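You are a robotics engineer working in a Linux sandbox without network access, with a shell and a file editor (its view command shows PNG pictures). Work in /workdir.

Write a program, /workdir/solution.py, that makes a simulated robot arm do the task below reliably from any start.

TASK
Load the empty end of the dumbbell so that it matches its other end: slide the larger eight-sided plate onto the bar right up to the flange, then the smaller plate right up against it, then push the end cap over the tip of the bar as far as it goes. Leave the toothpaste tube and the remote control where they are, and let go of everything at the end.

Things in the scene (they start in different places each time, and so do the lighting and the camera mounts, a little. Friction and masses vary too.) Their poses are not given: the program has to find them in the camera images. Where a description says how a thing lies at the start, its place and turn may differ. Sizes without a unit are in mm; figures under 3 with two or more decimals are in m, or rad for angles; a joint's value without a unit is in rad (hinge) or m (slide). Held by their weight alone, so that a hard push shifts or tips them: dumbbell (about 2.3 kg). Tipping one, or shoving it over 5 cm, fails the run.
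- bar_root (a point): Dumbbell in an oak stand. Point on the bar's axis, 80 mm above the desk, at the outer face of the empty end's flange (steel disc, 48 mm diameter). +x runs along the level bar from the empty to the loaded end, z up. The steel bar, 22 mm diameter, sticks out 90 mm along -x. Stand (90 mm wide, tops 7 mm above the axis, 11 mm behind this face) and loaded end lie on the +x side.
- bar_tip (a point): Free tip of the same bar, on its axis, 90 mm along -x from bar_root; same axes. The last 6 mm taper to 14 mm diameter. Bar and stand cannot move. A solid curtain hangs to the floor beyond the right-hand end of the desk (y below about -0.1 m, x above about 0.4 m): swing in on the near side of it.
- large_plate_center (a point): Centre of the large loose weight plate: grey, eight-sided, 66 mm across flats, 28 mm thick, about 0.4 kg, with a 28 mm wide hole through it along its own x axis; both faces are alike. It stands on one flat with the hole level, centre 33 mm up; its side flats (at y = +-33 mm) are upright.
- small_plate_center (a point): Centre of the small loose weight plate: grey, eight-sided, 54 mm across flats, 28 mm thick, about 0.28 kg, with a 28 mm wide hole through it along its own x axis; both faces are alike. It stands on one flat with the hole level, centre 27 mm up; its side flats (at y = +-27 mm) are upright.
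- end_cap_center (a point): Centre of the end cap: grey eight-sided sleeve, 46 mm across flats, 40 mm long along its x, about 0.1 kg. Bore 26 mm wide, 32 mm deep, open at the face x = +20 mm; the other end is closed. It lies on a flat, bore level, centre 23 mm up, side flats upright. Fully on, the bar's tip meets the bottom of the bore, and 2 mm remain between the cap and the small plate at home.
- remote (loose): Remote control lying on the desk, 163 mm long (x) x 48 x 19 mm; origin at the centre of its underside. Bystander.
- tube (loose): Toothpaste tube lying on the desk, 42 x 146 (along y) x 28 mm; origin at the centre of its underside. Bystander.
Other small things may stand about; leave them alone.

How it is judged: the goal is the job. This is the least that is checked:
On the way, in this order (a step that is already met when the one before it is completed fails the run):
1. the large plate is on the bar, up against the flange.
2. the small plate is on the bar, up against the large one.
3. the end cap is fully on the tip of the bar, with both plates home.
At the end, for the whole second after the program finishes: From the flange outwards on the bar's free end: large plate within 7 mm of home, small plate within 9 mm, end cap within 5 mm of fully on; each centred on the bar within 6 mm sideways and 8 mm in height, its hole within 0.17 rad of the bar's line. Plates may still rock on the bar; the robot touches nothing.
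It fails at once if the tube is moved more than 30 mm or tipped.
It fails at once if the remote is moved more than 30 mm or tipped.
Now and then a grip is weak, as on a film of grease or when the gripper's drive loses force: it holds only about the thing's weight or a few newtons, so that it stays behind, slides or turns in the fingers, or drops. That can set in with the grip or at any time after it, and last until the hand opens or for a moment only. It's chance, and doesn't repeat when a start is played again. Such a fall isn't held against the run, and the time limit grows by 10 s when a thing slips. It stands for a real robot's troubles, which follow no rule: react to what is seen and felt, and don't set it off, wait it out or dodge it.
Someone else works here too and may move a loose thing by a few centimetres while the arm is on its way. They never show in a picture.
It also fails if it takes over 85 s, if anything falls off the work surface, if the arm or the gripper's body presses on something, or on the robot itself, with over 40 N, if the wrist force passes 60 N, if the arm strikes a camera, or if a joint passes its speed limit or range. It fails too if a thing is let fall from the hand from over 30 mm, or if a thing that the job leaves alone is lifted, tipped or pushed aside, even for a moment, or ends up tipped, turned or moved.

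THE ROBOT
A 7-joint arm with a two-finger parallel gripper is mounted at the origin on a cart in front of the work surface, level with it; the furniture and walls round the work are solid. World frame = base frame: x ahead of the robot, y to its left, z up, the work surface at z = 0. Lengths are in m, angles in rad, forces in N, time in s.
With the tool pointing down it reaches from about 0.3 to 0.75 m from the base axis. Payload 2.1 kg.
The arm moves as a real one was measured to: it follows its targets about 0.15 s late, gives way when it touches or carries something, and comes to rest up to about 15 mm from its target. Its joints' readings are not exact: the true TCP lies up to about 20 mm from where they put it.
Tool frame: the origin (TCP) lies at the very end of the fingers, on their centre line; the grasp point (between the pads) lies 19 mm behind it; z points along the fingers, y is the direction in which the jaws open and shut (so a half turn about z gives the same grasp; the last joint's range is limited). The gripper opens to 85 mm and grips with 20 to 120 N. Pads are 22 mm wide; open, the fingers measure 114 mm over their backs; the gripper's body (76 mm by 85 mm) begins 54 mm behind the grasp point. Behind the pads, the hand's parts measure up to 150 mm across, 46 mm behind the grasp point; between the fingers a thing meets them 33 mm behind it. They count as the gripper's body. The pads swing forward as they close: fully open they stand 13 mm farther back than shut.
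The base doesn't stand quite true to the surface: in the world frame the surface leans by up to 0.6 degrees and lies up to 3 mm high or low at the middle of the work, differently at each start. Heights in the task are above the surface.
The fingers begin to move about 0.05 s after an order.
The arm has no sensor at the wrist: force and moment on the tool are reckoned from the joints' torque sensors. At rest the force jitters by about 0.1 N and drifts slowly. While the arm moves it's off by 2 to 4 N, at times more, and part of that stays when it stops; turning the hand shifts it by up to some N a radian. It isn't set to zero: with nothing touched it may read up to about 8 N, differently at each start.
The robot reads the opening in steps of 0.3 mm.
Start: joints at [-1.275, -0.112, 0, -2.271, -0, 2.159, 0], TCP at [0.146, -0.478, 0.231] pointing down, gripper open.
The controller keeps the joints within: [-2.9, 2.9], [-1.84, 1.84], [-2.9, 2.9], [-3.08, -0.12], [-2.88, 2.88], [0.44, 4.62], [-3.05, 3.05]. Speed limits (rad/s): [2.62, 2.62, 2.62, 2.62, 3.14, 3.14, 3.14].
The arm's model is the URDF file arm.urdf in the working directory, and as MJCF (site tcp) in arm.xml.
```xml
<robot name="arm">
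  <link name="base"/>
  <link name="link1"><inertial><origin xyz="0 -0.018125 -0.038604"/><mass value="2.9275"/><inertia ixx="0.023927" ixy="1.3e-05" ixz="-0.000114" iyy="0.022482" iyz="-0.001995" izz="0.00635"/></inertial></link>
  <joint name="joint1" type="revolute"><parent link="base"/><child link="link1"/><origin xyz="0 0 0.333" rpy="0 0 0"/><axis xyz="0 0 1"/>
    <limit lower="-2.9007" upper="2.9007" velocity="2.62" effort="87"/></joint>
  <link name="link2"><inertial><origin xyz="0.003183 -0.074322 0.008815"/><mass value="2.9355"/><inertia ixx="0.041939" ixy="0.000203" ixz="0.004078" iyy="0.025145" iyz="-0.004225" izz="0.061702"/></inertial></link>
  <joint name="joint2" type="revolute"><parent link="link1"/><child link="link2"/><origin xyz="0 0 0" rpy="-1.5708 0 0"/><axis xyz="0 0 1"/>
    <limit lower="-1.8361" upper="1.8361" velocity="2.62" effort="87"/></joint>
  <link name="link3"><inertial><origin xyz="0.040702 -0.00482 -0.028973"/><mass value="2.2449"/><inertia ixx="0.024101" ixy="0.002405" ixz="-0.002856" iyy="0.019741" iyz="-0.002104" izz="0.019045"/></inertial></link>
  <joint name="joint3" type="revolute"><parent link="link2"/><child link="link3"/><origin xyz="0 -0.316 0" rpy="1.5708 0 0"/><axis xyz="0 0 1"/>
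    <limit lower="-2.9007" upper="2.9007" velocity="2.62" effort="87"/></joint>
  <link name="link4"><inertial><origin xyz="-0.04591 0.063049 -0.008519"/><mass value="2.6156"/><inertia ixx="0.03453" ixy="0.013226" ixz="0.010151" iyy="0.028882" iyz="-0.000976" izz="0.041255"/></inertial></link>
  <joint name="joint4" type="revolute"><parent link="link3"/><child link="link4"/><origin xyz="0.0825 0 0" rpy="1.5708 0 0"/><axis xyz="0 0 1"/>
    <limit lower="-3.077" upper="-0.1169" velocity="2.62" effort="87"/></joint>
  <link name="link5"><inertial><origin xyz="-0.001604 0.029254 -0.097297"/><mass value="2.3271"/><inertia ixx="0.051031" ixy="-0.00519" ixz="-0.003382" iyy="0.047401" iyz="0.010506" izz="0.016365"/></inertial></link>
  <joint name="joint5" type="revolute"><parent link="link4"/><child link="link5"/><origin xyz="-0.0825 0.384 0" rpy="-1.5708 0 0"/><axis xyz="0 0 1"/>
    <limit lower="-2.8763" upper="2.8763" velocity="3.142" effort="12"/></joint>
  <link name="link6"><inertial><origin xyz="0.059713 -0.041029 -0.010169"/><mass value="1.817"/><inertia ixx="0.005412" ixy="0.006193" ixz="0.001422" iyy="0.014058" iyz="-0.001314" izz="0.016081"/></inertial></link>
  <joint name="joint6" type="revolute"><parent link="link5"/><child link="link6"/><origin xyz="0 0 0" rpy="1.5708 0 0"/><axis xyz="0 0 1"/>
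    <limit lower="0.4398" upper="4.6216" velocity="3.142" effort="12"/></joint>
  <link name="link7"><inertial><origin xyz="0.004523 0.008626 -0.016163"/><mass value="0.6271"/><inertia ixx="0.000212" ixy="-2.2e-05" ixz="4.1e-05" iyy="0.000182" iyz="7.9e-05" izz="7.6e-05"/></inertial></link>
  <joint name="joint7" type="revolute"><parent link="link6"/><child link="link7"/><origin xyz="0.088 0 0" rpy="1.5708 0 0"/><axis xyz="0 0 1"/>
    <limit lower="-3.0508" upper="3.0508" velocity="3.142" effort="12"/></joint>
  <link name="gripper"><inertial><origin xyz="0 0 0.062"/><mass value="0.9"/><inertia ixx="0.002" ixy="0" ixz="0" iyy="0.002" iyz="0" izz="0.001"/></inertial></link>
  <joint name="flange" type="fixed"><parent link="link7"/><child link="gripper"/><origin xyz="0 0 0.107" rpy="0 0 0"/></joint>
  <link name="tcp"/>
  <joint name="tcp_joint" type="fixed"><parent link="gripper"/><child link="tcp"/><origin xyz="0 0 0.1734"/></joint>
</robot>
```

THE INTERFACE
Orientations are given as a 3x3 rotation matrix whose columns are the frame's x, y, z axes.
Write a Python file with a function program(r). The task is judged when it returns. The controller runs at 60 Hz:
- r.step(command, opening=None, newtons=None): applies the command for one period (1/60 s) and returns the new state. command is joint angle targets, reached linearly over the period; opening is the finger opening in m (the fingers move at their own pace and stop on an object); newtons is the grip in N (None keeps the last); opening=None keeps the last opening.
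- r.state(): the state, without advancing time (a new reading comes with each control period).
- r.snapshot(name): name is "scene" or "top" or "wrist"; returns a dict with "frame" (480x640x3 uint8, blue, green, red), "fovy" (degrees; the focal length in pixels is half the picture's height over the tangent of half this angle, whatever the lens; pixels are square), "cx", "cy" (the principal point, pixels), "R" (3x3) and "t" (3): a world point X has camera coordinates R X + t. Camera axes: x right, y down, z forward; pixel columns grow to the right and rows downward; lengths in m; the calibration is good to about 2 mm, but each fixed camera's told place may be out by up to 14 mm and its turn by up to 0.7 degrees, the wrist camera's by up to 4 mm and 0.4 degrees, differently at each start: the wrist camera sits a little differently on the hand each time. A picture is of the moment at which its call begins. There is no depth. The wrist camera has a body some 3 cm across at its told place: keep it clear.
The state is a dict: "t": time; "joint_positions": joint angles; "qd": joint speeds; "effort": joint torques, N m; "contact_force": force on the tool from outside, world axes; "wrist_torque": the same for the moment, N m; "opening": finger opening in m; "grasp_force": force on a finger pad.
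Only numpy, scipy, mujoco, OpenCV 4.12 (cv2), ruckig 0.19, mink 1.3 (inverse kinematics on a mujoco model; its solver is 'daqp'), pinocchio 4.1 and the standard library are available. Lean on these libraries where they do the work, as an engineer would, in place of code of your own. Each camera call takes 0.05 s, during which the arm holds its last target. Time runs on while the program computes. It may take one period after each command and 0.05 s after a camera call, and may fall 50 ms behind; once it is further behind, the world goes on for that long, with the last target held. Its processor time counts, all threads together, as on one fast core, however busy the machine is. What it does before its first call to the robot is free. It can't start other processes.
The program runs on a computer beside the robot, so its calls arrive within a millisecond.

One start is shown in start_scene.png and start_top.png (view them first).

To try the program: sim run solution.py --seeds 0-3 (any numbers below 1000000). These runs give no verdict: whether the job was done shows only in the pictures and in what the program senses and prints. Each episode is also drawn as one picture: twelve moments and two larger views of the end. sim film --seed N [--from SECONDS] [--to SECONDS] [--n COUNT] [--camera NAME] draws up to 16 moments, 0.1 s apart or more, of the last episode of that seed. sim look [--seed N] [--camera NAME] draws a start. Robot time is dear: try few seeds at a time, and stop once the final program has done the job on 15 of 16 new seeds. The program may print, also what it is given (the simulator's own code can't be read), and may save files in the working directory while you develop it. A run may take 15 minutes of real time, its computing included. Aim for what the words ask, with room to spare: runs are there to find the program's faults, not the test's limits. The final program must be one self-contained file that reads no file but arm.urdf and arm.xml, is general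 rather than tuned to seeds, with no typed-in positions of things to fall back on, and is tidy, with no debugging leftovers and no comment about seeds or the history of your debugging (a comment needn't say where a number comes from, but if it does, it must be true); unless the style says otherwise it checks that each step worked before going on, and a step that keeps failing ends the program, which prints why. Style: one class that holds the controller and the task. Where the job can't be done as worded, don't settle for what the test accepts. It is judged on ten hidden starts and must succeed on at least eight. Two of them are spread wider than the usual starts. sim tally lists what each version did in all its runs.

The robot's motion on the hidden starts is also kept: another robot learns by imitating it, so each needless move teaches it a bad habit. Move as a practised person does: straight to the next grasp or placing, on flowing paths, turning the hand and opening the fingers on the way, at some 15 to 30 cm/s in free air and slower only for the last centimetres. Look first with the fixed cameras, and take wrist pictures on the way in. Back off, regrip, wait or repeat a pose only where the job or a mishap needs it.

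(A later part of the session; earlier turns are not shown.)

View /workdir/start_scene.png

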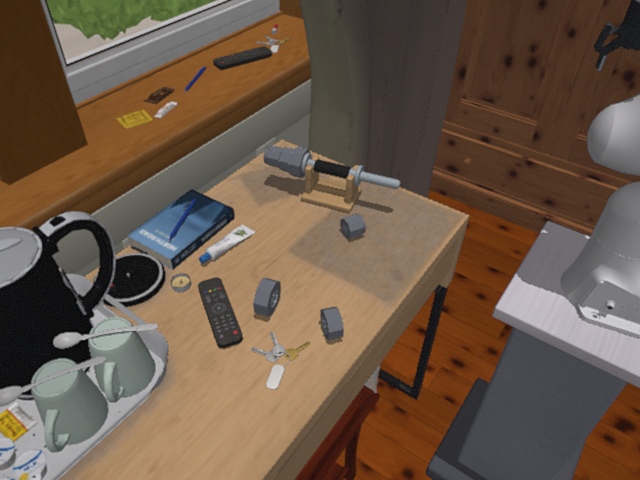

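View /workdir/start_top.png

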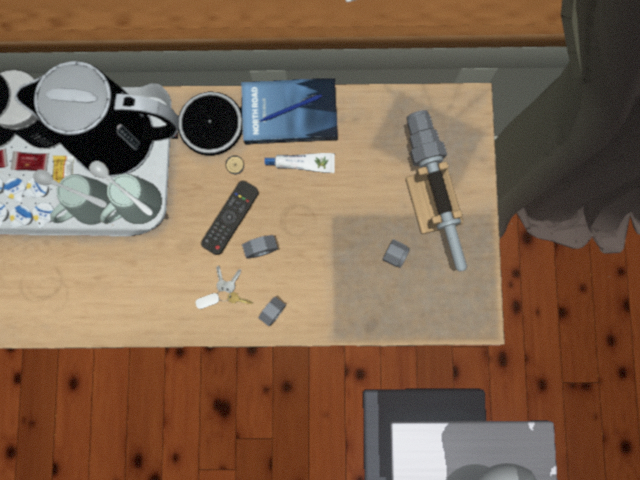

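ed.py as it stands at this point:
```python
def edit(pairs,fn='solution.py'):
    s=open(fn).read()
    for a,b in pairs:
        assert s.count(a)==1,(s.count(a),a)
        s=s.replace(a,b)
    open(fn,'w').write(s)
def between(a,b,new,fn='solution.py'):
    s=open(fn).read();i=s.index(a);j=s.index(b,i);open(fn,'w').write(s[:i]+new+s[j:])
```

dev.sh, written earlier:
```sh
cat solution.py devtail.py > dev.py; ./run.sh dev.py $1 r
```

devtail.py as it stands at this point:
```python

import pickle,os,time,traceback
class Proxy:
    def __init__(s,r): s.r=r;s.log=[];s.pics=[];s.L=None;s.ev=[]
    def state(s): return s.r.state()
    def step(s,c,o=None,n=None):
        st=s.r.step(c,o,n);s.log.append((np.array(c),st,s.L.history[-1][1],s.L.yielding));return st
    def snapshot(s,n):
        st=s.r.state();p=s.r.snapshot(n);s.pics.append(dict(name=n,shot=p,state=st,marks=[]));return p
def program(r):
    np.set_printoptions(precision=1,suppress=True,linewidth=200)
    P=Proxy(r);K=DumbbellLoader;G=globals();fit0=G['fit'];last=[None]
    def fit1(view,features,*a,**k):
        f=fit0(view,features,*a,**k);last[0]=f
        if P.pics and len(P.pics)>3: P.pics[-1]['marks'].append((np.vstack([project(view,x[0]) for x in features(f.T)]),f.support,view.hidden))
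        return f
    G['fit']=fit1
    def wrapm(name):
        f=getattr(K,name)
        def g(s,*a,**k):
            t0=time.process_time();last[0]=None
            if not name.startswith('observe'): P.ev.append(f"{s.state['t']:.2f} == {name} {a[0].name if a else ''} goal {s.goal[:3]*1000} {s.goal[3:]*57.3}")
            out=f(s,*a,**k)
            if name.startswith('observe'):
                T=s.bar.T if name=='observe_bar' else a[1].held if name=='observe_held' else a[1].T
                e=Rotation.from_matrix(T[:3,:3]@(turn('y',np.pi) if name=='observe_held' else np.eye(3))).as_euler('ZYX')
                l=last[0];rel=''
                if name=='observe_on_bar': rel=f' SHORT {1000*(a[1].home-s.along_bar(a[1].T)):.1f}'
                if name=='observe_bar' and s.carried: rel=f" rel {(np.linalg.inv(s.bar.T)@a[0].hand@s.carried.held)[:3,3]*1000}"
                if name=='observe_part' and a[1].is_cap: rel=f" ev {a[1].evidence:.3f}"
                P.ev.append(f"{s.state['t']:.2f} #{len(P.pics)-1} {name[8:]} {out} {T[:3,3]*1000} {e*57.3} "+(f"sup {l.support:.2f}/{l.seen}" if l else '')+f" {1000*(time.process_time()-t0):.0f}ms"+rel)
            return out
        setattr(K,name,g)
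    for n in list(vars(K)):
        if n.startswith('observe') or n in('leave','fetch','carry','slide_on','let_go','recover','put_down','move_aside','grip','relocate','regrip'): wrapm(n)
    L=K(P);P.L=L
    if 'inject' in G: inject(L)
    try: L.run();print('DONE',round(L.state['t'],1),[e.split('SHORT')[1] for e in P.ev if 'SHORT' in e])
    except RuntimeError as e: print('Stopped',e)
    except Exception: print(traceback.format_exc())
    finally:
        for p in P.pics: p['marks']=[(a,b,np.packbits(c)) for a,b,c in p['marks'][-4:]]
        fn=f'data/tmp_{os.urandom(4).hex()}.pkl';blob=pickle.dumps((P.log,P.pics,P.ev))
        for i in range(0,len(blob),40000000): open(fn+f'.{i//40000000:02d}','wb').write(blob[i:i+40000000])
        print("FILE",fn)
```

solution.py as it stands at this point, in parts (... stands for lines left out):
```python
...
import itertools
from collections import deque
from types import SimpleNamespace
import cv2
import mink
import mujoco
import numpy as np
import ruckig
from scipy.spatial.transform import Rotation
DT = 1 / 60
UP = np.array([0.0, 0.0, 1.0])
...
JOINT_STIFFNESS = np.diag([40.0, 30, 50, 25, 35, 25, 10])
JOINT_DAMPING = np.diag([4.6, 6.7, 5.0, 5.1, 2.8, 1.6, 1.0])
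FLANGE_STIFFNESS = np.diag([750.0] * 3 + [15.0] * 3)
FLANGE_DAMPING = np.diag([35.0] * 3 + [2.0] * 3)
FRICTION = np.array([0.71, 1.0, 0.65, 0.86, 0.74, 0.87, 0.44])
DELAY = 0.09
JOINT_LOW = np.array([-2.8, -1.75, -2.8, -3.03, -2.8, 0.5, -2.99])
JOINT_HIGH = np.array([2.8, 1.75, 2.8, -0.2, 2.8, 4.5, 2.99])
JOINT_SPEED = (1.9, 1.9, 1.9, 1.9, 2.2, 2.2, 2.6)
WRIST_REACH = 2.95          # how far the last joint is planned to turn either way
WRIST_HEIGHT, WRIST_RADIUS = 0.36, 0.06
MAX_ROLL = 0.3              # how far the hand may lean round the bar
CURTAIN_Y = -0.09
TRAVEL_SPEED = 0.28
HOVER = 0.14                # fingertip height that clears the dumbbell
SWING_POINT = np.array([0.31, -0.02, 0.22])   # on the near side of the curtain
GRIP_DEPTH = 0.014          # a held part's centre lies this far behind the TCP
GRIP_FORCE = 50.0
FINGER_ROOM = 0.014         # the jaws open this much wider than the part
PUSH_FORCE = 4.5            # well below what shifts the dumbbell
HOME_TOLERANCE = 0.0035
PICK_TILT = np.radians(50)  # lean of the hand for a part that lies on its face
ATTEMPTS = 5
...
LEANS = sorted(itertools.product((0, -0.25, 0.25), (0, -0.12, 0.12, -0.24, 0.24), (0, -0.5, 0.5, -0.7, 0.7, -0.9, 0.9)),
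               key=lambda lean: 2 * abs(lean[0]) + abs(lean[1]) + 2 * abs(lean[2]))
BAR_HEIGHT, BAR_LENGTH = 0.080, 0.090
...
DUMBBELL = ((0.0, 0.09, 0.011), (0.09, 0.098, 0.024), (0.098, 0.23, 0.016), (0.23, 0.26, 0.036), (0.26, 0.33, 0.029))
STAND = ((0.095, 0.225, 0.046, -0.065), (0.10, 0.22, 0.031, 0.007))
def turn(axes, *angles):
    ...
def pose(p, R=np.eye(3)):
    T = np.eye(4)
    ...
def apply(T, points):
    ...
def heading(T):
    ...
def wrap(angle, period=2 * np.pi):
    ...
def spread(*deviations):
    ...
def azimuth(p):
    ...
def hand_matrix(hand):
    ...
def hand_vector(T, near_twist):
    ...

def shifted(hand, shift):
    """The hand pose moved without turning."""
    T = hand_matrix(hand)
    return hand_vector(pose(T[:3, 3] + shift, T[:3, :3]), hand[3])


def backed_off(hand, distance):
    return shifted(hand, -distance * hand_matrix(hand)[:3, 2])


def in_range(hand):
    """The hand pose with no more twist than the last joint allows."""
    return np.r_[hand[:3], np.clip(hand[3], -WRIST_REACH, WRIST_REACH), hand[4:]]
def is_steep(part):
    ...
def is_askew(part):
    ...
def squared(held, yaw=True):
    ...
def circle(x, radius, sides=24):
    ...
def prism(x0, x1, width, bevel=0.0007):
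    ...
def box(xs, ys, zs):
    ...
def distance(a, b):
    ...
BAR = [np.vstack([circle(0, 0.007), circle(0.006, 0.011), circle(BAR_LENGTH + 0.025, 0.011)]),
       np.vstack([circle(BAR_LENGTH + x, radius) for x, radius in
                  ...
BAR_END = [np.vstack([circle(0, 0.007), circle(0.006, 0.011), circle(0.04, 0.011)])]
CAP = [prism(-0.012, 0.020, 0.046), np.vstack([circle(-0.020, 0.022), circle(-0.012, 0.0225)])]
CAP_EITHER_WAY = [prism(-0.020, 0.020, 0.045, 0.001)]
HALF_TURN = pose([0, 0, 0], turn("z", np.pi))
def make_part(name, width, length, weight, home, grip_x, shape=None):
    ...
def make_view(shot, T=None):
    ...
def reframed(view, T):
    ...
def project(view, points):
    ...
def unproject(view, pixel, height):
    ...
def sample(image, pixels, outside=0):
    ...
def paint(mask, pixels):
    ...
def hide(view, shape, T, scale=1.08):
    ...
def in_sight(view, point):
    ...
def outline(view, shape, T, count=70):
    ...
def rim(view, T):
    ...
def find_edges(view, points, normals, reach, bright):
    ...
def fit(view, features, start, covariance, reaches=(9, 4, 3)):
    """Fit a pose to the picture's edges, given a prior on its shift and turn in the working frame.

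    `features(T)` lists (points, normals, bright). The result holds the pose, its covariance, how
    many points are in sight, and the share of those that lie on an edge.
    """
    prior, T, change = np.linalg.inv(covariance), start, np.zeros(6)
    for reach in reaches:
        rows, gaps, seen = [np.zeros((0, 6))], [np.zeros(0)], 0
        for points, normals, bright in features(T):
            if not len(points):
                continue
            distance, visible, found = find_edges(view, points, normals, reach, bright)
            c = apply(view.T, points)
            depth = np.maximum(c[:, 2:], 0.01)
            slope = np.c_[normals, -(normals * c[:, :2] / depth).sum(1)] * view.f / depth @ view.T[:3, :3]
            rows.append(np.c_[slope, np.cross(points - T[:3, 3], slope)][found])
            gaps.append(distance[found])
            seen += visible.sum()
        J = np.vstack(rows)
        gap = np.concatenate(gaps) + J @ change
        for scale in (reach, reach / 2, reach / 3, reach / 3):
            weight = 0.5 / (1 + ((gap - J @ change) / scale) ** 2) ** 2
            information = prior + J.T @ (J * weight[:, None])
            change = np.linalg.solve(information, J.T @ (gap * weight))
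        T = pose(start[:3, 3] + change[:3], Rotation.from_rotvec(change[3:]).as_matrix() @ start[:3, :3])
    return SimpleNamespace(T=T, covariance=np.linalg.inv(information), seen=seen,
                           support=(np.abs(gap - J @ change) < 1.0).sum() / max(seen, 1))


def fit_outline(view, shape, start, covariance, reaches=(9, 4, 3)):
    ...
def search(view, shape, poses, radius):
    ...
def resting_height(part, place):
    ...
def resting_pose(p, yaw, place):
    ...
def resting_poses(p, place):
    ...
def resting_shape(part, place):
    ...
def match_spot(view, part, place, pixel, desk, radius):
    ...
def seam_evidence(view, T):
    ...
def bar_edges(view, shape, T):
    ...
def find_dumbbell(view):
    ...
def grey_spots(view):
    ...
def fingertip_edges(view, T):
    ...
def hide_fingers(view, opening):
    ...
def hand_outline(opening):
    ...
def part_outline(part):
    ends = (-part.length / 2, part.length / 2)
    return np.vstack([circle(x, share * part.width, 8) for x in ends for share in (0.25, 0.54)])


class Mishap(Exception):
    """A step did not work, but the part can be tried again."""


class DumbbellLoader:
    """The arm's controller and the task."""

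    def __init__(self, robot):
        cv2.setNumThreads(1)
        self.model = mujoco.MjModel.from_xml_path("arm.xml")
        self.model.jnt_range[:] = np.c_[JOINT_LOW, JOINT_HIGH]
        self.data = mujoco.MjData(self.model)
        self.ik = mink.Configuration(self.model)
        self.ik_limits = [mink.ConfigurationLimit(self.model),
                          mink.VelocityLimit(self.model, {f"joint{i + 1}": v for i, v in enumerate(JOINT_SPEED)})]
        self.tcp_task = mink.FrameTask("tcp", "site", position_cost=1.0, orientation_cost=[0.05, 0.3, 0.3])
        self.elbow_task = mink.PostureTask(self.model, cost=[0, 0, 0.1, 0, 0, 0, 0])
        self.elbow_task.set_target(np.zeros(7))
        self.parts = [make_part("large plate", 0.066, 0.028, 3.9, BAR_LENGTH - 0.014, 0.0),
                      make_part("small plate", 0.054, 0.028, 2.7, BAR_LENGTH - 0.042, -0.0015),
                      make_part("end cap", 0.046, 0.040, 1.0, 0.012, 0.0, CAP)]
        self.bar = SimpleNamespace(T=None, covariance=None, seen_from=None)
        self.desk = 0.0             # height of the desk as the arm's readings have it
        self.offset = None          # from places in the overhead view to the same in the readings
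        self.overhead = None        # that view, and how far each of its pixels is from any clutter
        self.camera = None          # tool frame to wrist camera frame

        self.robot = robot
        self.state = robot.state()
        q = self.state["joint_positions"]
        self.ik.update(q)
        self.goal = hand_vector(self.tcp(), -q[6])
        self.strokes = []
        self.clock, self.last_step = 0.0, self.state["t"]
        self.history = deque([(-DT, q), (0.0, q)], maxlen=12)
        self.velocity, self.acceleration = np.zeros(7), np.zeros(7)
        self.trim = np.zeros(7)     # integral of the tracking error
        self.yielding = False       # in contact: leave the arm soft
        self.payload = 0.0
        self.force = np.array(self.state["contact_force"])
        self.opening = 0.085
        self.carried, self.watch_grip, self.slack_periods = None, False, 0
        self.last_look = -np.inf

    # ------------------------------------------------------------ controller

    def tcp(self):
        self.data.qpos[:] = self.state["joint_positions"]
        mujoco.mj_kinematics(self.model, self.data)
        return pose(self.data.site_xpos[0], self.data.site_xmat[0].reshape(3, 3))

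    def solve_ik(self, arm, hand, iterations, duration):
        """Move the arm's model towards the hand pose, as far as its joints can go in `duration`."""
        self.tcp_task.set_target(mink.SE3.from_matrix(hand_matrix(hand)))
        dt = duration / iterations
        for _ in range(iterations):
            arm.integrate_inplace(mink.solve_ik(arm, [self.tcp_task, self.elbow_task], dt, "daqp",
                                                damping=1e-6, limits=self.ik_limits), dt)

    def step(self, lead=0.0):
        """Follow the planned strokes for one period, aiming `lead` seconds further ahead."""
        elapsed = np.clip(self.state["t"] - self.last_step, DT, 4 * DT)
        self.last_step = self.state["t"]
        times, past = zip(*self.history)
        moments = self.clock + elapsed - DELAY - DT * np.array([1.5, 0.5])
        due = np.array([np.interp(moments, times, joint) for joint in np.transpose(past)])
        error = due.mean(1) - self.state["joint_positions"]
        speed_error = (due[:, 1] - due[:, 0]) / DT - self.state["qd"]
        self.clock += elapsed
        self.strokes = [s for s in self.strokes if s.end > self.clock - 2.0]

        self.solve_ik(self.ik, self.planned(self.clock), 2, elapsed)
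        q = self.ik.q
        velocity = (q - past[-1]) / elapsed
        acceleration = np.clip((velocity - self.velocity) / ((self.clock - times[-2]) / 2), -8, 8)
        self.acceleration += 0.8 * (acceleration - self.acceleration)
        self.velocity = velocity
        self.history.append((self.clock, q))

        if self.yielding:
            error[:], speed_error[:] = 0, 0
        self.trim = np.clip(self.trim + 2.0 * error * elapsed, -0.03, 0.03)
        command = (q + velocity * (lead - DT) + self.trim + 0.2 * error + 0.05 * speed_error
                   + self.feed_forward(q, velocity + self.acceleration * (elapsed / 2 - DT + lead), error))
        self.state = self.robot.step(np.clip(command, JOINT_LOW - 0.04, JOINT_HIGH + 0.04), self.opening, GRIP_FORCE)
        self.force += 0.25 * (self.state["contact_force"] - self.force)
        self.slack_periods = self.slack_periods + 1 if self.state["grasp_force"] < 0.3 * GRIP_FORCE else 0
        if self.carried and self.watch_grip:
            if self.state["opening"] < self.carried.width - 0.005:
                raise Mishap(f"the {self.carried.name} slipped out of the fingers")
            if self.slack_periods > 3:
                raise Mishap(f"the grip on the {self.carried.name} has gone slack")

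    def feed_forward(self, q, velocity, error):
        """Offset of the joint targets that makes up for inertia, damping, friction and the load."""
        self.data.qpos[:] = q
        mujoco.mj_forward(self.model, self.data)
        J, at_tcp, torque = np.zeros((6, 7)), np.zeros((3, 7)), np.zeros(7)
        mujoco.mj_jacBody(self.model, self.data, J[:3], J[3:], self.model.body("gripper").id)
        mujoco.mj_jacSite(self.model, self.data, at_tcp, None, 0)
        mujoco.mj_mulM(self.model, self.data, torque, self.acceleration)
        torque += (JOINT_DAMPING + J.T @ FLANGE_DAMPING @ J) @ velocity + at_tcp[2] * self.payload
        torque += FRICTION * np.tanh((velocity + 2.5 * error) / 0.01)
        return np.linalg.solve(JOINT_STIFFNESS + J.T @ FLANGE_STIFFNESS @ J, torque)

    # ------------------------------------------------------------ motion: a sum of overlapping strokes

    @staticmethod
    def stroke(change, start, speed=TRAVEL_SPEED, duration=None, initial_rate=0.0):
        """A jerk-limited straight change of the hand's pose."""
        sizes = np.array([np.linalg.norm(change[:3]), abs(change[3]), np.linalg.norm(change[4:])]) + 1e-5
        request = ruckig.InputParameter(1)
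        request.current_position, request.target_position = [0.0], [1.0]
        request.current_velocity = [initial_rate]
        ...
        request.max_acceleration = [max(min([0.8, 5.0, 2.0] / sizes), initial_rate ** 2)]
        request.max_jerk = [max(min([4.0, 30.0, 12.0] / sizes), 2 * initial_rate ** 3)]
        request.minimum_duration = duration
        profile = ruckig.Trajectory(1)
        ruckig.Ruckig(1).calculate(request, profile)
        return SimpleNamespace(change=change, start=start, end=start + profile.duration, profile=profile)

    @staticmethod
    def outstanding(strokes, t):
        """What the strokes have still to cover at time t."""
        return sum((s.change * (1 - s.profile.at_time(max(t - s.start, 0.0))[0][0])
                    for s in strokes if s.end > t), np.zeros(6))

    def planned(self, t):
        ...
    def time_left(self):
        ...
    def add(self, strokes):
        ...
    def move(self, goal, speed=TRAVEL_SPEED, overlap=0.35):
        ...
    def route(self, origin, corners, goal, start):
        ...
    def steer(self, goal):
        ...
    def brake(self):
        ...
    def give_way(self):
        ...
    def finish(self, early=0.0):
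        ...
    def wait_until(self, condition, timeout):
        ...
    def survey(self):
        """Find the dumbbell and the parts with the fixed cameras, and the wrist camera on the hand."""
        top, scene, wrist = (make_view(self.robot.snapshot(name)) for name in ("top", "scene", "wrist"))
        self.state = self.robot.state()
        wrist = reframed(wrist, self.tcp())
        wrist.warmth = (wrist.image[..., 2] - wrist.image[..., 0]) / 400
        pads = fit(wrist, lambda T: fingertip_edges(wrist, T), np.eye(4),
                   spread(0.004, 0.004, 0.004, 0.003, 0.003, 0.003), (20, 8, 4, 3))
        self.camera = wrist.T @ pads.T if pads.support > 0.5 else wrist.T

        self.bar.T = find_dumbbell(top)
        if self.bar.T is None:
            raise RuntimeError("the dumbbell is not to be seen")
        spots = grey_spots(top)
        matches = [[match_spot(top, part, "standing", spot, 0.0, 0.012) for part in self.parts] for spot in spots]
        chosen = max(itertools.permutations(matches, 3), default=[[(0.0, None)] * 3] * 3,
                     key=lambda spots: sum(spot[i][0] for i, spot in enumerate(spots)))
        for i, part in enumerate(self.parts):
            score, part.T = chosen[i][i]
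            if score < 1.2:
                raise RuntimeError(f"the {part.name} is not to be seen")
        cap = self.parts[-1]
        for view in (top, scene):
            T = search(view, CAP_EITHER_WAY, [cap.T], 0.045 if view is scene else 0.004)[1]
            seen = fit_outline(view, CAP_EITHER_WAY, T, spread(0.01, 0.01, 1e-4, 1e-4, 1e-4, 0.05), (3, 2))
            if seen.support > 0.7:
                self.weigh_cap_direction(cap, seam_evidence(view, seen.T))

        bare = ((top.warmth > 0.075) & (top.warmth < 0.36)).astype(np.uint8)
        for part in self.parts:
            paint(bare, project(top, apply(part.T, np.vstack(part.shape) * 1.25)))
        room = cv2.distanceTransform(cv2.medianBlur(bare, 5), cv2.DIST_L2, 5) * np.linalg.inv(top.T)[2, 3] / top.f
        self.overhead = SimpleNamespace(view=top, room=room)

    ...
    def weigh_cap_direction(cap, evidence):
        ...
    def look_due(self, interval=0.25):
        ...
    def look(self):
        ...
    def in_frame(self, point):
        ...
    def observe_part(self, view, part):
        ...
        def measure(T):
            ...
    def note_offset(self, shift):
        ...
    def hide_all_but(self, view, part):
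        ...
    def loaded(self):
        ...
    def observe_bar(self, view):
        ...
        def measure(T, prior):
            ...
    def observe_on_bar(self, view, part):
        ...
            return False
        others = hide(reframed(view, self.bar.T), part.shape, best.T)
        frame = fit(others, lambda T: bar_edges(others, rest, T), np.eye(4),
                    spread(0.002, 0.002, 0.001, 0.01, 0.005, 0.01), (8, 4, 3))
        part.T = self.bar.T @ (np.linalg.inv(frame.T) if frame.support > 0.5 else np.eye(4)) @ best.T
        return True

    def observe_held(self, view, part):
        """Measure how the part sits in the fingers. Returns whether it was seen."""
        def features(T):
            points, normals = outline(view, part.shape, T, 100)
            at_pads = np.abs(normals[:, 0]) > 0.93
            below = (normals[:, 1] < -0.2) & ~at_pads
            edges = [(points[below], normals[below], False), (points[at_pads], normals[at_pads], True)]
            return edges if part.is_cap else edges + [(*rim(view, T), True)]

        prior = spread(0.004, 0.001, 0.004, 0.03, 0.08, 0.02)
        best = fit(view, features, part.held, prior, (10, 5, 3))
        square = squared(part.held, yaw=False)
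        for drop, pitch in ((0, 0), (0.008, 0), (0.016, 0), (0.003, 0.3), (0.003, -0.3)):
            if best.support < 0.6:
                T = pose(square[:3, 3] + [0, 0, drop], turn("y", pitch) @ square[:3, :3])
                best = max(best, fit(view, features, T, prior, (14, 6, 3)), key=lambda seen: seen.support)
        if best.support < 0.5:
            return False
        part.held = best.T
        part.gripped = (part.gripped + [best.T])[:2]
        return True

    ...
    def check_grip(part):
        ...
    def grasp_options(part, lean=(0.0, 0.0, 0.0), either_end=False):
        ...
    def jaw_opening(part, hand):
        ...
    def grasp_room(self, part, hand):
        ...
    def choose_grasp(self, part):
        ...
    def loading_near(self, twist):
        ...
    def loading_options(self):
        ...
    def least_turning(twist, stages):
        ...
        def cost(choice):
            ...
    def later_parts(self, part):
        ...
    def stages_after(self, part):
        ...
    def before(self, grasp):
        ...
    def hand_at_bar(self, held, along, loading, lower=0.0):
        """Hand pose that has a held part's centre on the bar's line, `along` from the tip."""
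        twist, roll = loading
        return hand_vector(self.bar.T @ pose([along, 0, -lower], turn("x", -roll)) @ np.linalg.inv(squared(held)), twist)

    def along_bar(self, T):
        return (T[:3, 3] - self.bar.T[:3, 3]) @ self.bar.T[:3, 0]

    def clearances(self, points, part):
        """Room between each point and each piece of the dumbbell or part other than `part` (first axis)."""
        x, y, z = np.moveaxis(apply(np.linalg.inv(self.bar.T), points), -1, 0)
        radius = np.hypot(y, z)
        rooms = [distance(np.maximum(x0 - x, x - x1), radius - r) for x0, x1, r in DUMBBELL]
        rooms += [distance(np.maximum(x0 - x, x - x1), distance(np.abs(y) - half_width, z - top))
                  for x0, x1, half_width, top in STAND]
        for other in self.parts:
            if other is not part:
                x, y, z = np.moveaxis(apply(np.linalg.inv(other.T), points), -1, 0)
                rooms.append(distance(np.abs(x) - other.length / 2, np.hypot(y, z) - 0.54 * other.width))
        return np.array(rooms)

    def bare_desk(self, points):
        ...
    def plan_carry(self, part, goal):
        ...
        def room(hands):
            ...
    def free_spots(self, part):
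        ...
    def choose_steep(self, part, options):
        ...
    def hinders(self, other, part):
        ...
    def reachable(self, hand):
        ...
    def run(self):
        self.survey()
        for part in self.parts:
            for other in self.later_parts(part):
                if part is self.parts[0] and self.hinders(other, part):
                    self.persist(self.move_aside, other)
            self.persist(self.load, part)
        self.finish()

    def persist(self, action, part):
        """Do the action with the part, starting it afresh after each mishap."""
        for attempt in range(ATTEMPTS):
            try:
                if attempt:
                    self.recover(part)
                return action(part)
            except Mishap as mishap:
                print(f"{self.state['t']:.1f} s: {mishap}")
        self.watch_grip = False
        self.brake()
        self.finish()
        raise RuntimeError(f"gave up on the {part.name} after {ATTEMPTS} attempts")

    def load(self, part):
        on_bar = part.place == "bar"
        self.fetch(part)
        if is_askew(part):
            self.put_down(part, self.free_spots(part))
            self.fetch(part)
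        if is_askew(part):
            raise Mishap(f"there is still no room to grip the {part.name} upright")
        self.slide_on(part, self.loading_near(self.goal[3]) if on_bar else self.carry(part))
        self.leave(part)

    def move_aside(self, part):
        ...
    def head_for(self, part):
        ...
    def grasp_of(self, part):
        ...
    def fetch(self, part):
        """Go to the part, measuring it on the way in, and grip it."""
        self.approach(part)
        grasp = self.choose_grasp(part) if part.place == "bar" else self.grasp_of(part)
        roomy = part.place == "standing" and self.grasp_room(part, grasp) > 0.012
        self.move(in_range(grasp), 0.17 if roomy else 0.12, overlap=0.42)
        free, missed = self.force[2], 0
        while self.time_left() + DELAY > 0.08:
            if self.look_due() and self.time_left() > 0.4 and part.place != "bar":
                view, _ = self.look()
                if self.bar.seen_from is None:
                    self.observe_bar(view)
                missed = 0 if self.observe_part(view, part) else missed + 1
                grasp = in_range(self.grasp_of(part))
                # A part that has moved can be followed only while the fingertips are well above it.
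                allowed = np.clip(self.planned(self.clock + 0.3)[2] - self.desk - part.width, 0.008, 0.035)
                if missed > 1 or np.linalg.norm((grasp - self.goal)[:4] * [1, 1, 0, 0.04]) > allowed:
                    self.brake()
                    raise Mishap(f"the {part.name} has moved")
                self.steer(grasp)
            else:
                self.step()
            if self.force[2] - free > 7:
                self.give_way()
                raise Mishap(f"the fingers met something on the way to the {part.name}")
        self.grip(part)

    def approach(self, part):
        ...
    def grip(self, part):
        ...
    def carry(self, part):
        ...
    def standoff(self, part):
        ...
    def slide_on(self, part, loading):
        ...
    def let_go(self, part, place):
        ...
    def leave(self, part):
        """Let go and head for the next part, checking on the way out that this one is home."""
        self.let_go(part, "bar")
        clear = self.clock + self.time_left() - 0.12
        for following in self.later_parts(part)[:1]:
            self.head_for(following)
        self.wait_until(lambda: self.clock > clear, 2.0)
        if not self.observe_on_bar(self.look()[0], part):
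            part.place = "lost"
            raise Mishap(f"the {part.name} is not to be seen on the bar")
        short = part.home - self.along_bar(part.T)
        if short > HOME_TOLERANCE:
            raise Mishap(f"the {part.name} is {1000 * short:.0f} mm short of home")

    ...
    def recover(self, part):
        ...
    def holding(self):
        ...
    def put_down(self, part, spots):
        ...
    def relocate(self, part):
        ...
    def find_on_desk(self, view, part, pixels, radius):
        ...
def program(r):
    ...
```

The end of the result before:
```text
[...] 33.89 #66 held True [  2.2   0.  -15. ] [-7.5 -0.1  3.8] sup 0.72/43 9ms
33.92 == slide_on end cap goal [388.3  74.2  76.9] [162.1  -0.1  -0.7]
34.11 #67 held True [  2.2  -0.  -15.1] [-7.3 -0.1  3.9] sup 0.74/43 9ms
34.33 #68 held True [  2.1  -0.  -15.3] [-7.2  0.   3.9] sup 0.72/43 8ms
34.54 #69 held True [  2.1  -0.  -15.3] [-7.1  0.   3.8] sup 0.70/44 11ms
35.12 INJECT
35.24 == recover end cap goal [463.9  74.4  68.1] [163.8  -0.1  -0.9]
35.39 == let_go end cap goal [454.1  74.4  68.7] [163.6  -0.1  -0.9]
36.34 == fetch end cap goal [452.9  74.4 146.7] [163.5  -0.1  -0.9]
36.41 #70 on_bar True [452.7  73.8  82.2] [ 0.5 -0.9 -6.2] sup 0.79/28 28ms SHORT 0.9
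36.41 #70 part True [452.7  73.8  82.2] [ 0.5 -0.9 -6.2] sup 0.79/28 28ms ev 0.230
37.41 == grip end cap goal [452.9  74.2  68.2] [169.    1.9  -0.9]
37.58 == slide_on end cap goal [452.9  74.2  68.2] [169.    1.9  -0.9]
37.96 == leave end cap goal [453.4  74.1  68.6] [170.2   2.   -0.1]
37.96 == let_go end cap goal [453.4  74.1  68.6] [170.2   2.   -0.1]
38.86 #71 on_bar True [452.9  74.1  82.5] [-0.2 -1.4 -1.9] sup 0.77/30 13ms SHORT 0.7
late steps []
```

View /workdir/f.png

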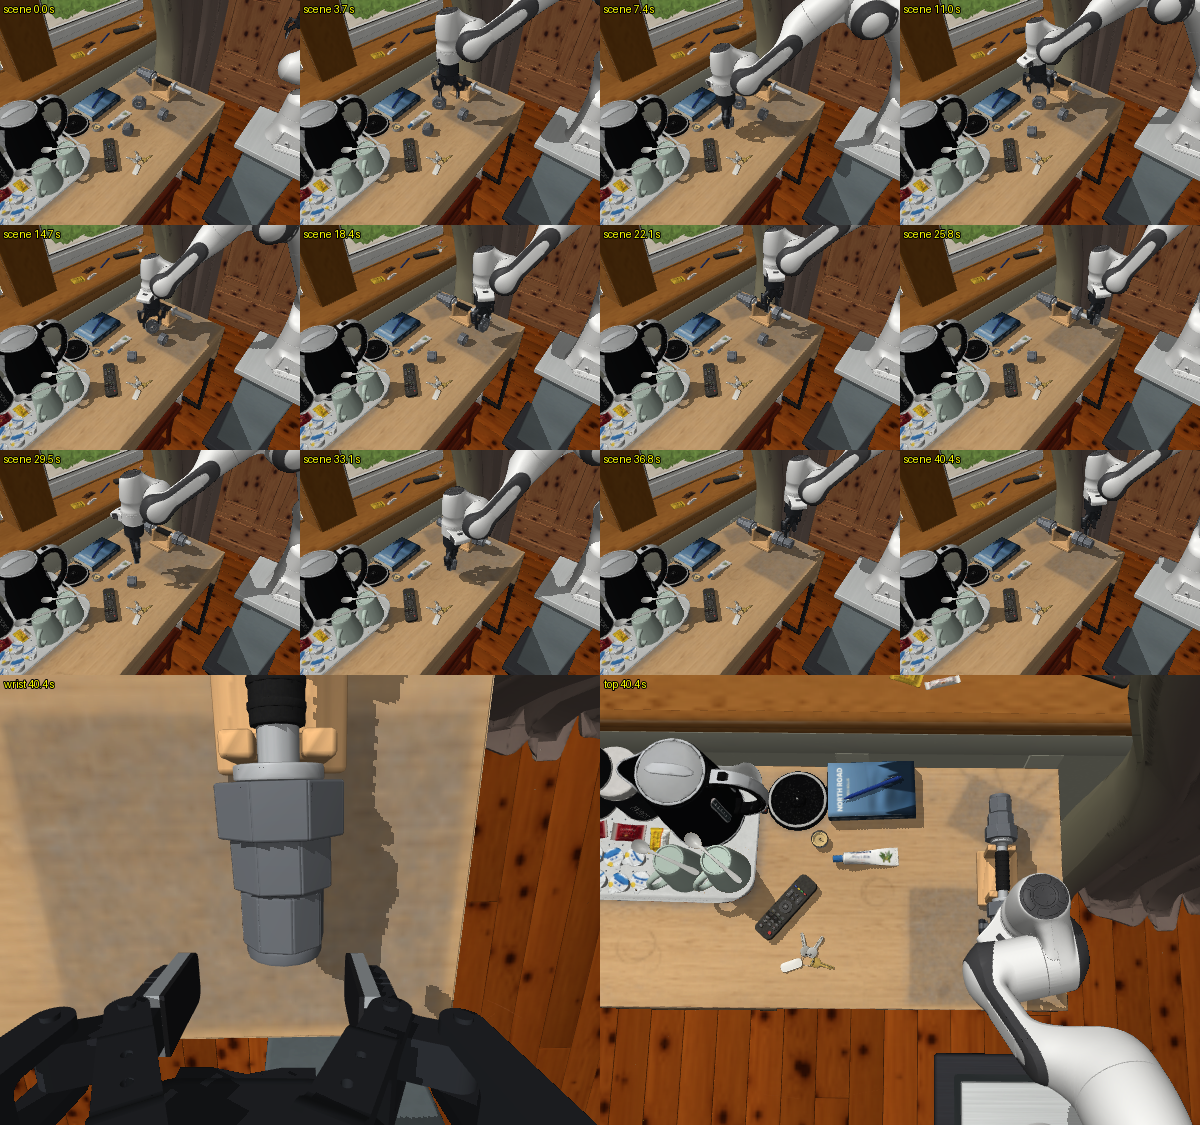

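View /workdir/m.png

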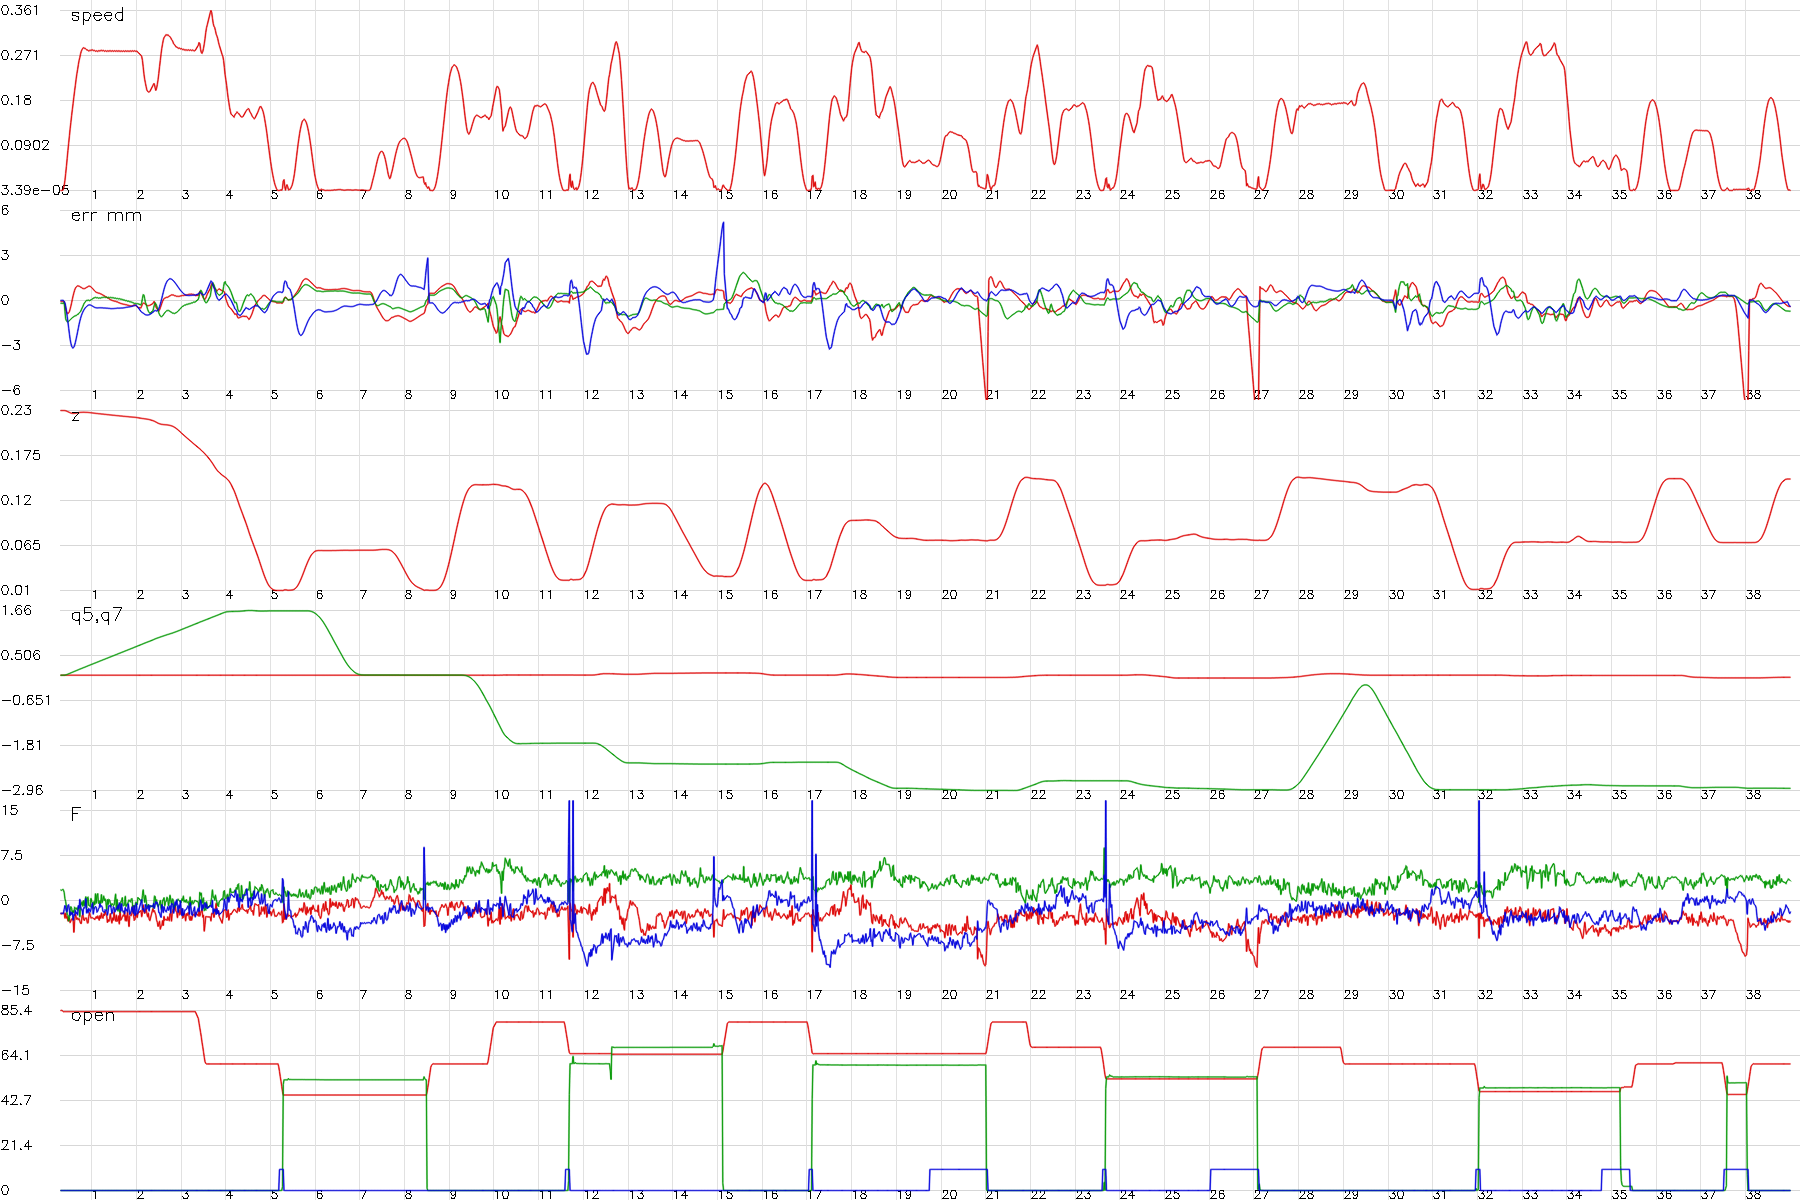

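```bash
cd /workdir && python - <<'E'
from ed import *
edit([("prior = spread(0.004, 0.001, 0.004, 0.03, 0.08, 0.02)","prior = spread(0.004, 0.001, 0.004, 0.03, 0.08, 0.02 + abs(part.held[1, 0]) / 2)"),
("""        on_bar = part.place == "bar"
        self.fetch(part)
        if is_askew(part):
""","""        on_bar = part.place == "bar"
        self.approach(part)
        if on_bar and self.shortfall(part) < HOME_TOLERANCE / 2:
            return
        self.pick(part)
        if is_askew(part):
"""),
('''        """Go to the part, measuring it on the way in, and grip it."""
        self.approach(part)
''','''        self.approach(part)
        self.pick(part)

    def pick(self, part):
        """Go down over the part, measuring it on the way, and grip it."""
'''),
("""        short = part.home - self.along_bar(part.T)
        if short > HOME_TOLERANCE:
            raise Mishap(f"the {part.name} is {1000 * short:.0f} mm short of home")
""","""        if self.shortfall(part) > HOME_TOLERANCE:
            raise Mishap(f"the {part.name} is {1000 * self.shortfall(part):.0f} mm short of home")
"""),
("""    def clearances(self""","""    def shortfall(self, part):
        return part.home - self.along_bar(part.T)

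    def clearances(self"""),
("""            self.persist(self.load, part)
        self.finish()
""","""            self.persist(self.load, part)
            print(f"{self.state['t']:.1f} s: the {part.name} is seen {1000 * abs(self.shortfall(part)):.1f} mm from home")
        self.finish()
"""),
("""        for part in self.parts:
            for other in self.later_parts(part):
                if part is self.parts[0] and self.hinders(other, part):
                    self.persist(self.move_aside, other)
""","""        for other in self.parts[1:]:
            if self.hinders(other, self.parts[0]):
                self.persist(self.move_aside, other)
        for part in self.parts:
"""),
("""def backed_off(hand, distance):
    return shifted(hand, -distance * hand_matrix(hand)[:3, 2])""","""def backed_off(hand, length):
    return shifted(hand, -length * hand_matrix(hand)[:3, 2])"""),
("            distance, visible, found = find_edges","            to_edge, visible, found = find_edges"),
("gaps.append(distance[found])","gaps.append(to_edge[found])"),
("""        self.slack_periods = self.slack_periods + 1""","""        self.feel_grip()

    def feel_grip(self):
        \"\"\"Raise a mishap if the fingers have lost their hold on what they carry.\"\"\"
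        self.slack_periods = self.slack_periods + 1"""),
("""        self.overhead = None        # that view, and how far each of its pixels is from any clutter""","""        self.overhead = None        # the overhead view, and how far each of its pixels is from any clutter"""),
])
E
awk 'length>120{print FILENAME":"FNR": "length": "$0}' solution.py; python - <<'E'
import ast,re
s=open('solution.py').read();t=ast.parse(s)
names=[n.name for n in ast.walk(t) if isinstance(n,ast.FunctionDef)]+[x.id for n in t.body if isinstance(n,ast.Assign) for x in ast.walk(n.targets[0]) if isinstance(x,ast.Name)]+list(set(re.findall(r'self\.(\w+)',s)))
print([n for n in set(names) if len(re.findall(r'\b'+n+r'\b',s))<2])
for f in ast.walk(t):
    if isinstance(f,ast.FunctionDef):
        st={n.id for n in ast.walk(f) if isinstance(n,ast.Name) and isinstance(n.ctx,ast.Store)}|{a.arg for a in f.args.args};ld={n.id for n in ast.walk(f) if isinstance(n,ast.Name) and isinstance(n.ctx,ast.Load)}
        if st-ld-{'_'}: print(f.name,st-ld)
E
grep -n "#" solution.py | grep -v "# ---"
```

```text
solution.py:654: 123:                 begin = strokes[-1].end - min(0.45, stroke.end / 2, strokes[-1].profile.duration / 2) if strokes else start
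solution.py:852: 122:             if seen.seen >= 15 and seen.covariance[0, 0] < 0.0015 ** 2 and seen.support > (best.support if best else 0.6):
solution.py:989: 121:         return hand_vector(self.bar.T @ pose([along, 0, -lower], turn("x", -roll)) @ np.linalg.inv(squared(held)), twist)
solution.py:1092: 124:         for waypoint in np.vstack([np.linspace(self.goal, self.before(hand), 20), np.linspace(self.before(hand), hand, 4)]):
solution.py:1108: 122:             print(f"{self.state['t']:.1f} s: the {part.name} is seen {1000 * abs(self.shortfall(part)):.1f} mm from home")
solution.py:1153: 124:             corners = [np.r_[p[:2], self.desk + HOVER + 0.02] for p in (self.goal, goal) if p[2] < self.desk + HOVER - 0.02]
solution.py:1407: 121:         top = reframed(make_view(self.robot.snapshot("top")), pose(np.zeros(3) if self.offset is None else -self.offset))
['program', '__init__']
observe_held {'self'}
25:# Response of the arm to its targets: joint springs, a spring at the flange, friction and delay.
35:WRIST_REACH = 2.95          # how far the last joint is planned to turn either way
37:MAX_ROLL = 0.3              # how far the hand may lean round the bar
41:HOVER = 0.14                # fingertip height that clears the dumbbell
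42:SWING_POINT = np.array([0.31, -0.02, 0.22])   # on the near side of the curtain
43:GRIP_DEPTH = 0.014          # a held part's centre lies this far behind the TCP
45:FINGER_ROOM = 0.014         # the jaws open this much wider than the part
46:PUSH_FORCE = 4.5            # well below what shifts the dumbbell
48:PICK_TILT = np.radians(50)  # lean of the hand for a part that lies on its face
50:# (yaw, roll, pitch) of a grasp against the part, most upright first. A plate gripped with yaw, or
51:# any part gripped with pitch, has to be stood on a free spot and gripped again.
56:# The dumbbell in the bar's frame: cylinders (from x, to x, radius), stand (from x, to x, half width, top).
154:# Shapes are lists of convex pieces.
170:        T=None,                             # pose in the world
171:        held=None, gripped=[],              # pose in the tool frame: now; as gripped and as first seen
172:        place="standing",                   # or "lying" (on a face), "hand", "bar", "lost"
173:        grasp=None,                         # the chosen hand pose, in the part's frame
174:        measured=False, evidence=0.0)       # seen from the wrist; certainty of the cap's direction
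289:    else:  # only the change of hue, which a shadow beside the edge does not make
379:    if radius > 0.03:  # the outline changes across the picture
519:        self.desk = 0.0             # height of the desk as the arm's readings have it
520:        self.offset = None          # from places in the overhead view to the same in the readings
521:        self.overhead = None        # the overhead view, and how far each of its pixels is from any clutter
522:        self.camera = None          # tool frame to wrist camera frame
533:        self.trim = np.zeros(7)     # integral of the tracking error
534:        self.yielding = False       # in contact: leave the arm soft
647:        lean = max(np.linalg.norm(origin[4:]), np.linalg.norm(goal[4:]))  # a leaning hand swings the wrist wide
848:            droop = np.clip(30 * (0.006 - along), 0, 0.4)  # only just on, it hangs askew from the tip
1063:            outward = T[:2, 2] @ hand[:2] / np.hypot(*hand[:2])  # fingers pointing outward lock the wrist
1180:                # A part that has moved can be followed only while the fingertips are well above it.
1241:        if on_desk and np.abs(self.goal[4:]).max() > 0.05:  # a leaning hand goes out the way it came in
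```

```bash
cd /workdir && python - <<'E'
from ed import *
edit([("# well below what shifts the dumbbell","# this much resistance along the bar means that the part has stopped"),
("""                begin = strokes[-1].end - min(0.45, stroke.end / 2, strokes[-1].profile.duration / 2) if strokes else start
""","""                begin = start
                if strokes:
                    begin = strokes[-1].end - min(0.45, stroke.end / 2, strokes[-1].profile.duration / 2)
"""),
("""            if seen.seen >= 15 and seen.covariance[0, 0] < 0.0015 ** 2 and seen.support > (best.support if best else 0.6):
""","""            sharp = seen.seen >= 15 and seen.covariance[0, 0] < 0.0015 ** 2
            if sharp and seen.support > (best.support if best else 0.6):
"""),
("""        return hand_vector(self.bar.T @ pose([along, 0, -lower], turn("x", -roll)) @ np.linalg.inv(squared(held)), twist)
""","""        in_line = self.bar.T @ pose([along, 0, -lower], turn("x", -roll))
        return hand_vector(in_line @ np.linalg.inv(squared(held)), twist)
"""),
("""        for waypoint in np.vstack([np.linspace(self.goal, self.before(hand), 20), np.linspace(self.before(hand), hand, 4)]):
""","""        before = self.before(hand)
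        for waypoint in np.vstack([np.linspace(self.goal, before, 20), np.linspace(before, hand, 4)]):
"""),
("""            print(f"{self.state['t']:.1f} s: the {part.name} is seen {1000 * abs(self.shortfall(part)):.1f} mm from home")
""","""            self.report(f"the {part.name} is home, seen {1000 * abs(self.shortfall(part)):.1f} mm from its place")
"""),
("""                print(f"{self.state['t']:.1f} s: {mishap}")
""","""                self.report(mishap)
"""),
("""    def persist(self""","""    def report(self, news):
        print(f"{self.state['t']:.1f} s: {news}")

    def persist(self"""),
("""            corners = [np.r_[p[:2], self.desk + HOVER + 0.02] for p in (self.goal, goal) if p[2] < self.desk + HOVER - 0.02]
""","""            hover = self.desk + HOVER
            corners = [np.r_[p[:2], hover + 0.02] for p in (self.goal, goal) if p[2] < hover - 0.02]
"""),
("""        top = reframed(make_view(self.robot.snapshot("top")), pose(np.zeros(3) if self.offset is None else -self.offset))
""","""        top = make_view(self.robot.snapshot("top"))
        if self.offset is not None:
            top = reframed(top, pose(-self.offset))
"""),
("    def observe_held(self, view, part):","    @staticmethod\n    def observe_held(view, part):"),
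])
edit([("        f=getattr(K,name)\n","        f=getattr(K,name)\n        if isinstance(vars(K)[name],staticmethod): f=(lambda h:lambda s,*a:h(*a))(f)\n")],'devtail.py')
E
bash dev.sh 14,15,18,23 | grep -v drawn; for s in 14 15 18 23; do python show.py $s e | grep "False" | cut -c1-110; echo; done
```

```text
seed 14: ran (29.99 s, 0.42 s of it while the program computed)
  peaks (forces smoothed over 0.04 s; joint_speed as a share of its limit): {'wrist_N': 10.41, 'joint_speed': 0.73}
  printed:
    10.6 s: the large plate is home, seen 0.4 mm from its place
    18.4 s: the small plate is home, seen 0.1 mm from its place
    28.3 s: the end cap is home, seen 0.4 mm from its place
    DONE 28.5 [' 0.4', ' 0.1', ' 0.4']
seed 15: ran (29.37 s, 0.23 s of it while the program computed)
  peaks (forces smoothed over 0.04 s; joint_speed as a share of its limit): {'wrist_N': 10.06, 'joint_speed': 0.65}
  printed:
    4.7 s: the large plate has moved
    6.2 s: the large plate has moved
    13.4 s: the large plate is home, seen 0.6 mm from its place
    20.9 s: the small plate is home, seen 0.1 mm from its place
    27.8 s: the end cap is home, seen 1.5 mm from its place
    DONE 28.0 [' 0.6', ' -0.1', ' 1.5']
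seed 18: ran (26.53 s, 0.28 s of it while the program computed)
  peaks (forces smoothed over 0.04 s; joint_speed as a share of its limit): {'wrist_N': 8.5, 'joint_speed': 0.71}; upsets: ['large_plate was moved 35 mm at 3.9 s']
  printed:
    10.6 s: the large plate is home, seen 0.7 mm from its place
    16.9 s: the small plate is home, seen 0.2 mm from its place
    25.0 s: the end cap is home, seen 1.4 mm from its place
    DONE 25.1 [' 0.7', ' 0.2', ' 1.4']
seed 23: ran (27.47 s, 0.39 s of it while the program computed)
  peaks (forces smoothed over 0.04 s; joint_speed as a share of its limit): {'wrist_N': 7.25, 'joint_speed': 0.62}; upsets: ['large_plate was moved 27 mm at 3.5 s']
  printed:
    11.2 s: the large plate is home, seen 0.7 mm from its place
    19.3 s: the small plate is home, seen 0.3 mm from its place
    25.9 s: the end cap is home, seen 0.9 mm from its place
    DONE 26.0 [' 0.7', ' 0.3', ' 0.9']
4 run
1.98 #3 bar False [438.4 -17.7  80. ] [20.2  0.   0. ] sup 1.00/22 8ms

1.90 #3 bar False [441.7  40.1  80. ] [ 1.2 -0.   0. ]  0ms
2.67 #4 bar False [441.7  40.1  80. ] [ 1.2 -0.   0. ]  0ms
2.93 #5 bar False [441.7  40.1  80. ] [ 1.2 -0.   0. ]  0ms
3.32 #6 bar False [441.7  40.1  80. ] [ 1.2 -0.   0. ]  0ms
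3.32 #6 part False [385.  367.2  33. ] [56.7 -0.  -0. ]  3ms
3.58 #7 bar False [441.7  40.1  80. ] [ 1.2 -0.   0. ]  0ms
3.58 #7 part False [385.  367.2  33. ] [56.7 -0.  -0. ] sup 0.63/70 6ms
3.85 #8 bar False [441.7  40.1  80. ] [ 1.2 -0.   0. ]  0ms
4.12 #9 bar False [463.9  39.9  68.2] [ 1.2 -0.   0. ]  1ms
4.38 #10 bar False [463.9  39.9  68.2] [ 1.2 -0.   0. ]  1ms
4.38 #10 part False [404.  362.6  29.2] [56.4  0.   0. ] sup 0.67/70 12ms
4.65 #11 bar False [463.9  39.9  68.2] [ 1.2 -0.   0. ]  0ms
4.65 #11 part False [404.  362.6  29.2] [56.4  0.   0. ] sup 0.53/70 12ms
4.92 #12 bar False [463.9  39.9  68.2] [ 1.2 -0.   0. ]  1ms
4.92 #12 part False [404.  362.6  29.2] [56.4  0.   0. ] sup 0.39/70 20ms
5.18 #13 bar False [463.9  39.9  68.2] [ 1.2 -0.   0. ]  1ms
5.18 #13 part False [404.  362.6  29.2] [56.4  0.   0. ] sup 0.59/70 12ms
5.45 #14 bar False [463.9  39.9  68.2] [ 1.2 -0.   0. ]  0ms
5.45 #14 part False [404.  362.6  29.2] [56.4  0.   0. ] sup 0.66/70 13ms
5.72 #15 bar False [463.9  39.9  68.2] [ 1.2 -0.   0. ]  0ms
5.98 #16 bar False [463.9  39.9  68.2] [ 1.2 -0.   0. ]  0ms
5.98 #16 part False [401.7 361.9  32.1] [56.6  0.   0. ] sup 0.64/70 12ms
6.25 #17 bar False [463.9  39.9  68.2] [ 1.2 -0.   0. ]  0ms
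6.25 #17 part False [401.7 361.9  32.1] [56.6  0.   0. ] sup 0.61/70 10ms
6.52 #18 bar False [463.9  39.9  68.2] [ 1.2 -0.   0. ]  0ms
6.52 #18 part False [401.7 361.9  32.1] [56.6  0.   0. ] sup 0.46/70 10ms
6.78 #19 bar False [463.9  39.9  68.2] [ 1.2 -0.   0. ]  0ms
7.05 #20 bar False [463.9  39.9  68.2] [ 1.2 -0.   0. ]  0ms
7.05 #20 part False [400.5 362.2  34.1] [56.8  0.   0. ] sup 0.64/70 10ms
7.32 #21 bar False [463.9  39.9  68.2] [ 1.2 -0.   0. ]  0ms
9.95 #27 bar False [463.9  39.9  68.2] [ 1.2 -0.   0. ]  0ms rel [-52.6 106.5  -0.3]
21.55 #55 part False [546.2 335.5  23.9] [-13.  -0.   0.] sup 0.38/37 10ms ev 0.175
21.82 #56 part False [546.2 335.5  23.9] [-13.  -0.   0.] sup 0.62/45 17ms ev 0.175
24.95 #64 bar False [451.6  30.4  82.9] [ 1.2 -0.3  0. ] sup 1.00/9 16ms rel [  2.2 112.2  -0.6]
25.38 #66 bar False [448.7  25.2  82.3] [ 0.6 -0.3 -0. ] sup 0.35/17 24ms rel [-46.8  18.6  -0.1]

7.42 #15 bar False [473.7 138.5  90. ] [ 2.1 -0.1  0. ] sup 1.00/9 8ms rel [-45.8  89.5  17.6]

2.34 #3 bar False [468.8 -11.4  80. ] [ 1.7 -0.   0. ]  0ms
3.69 #5 part False [608.7 401.3  43.2] [169.   0.  -0.]  4ms
19.76 #45 part False [408.9 291.9  33.2] [-10.5  -0.    0. ]  6ms ev 0.176
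20.02 #46 part False [408.9 291.9  33.2] [-10.5  -0.    0. ]  4ms ev 0.176
```

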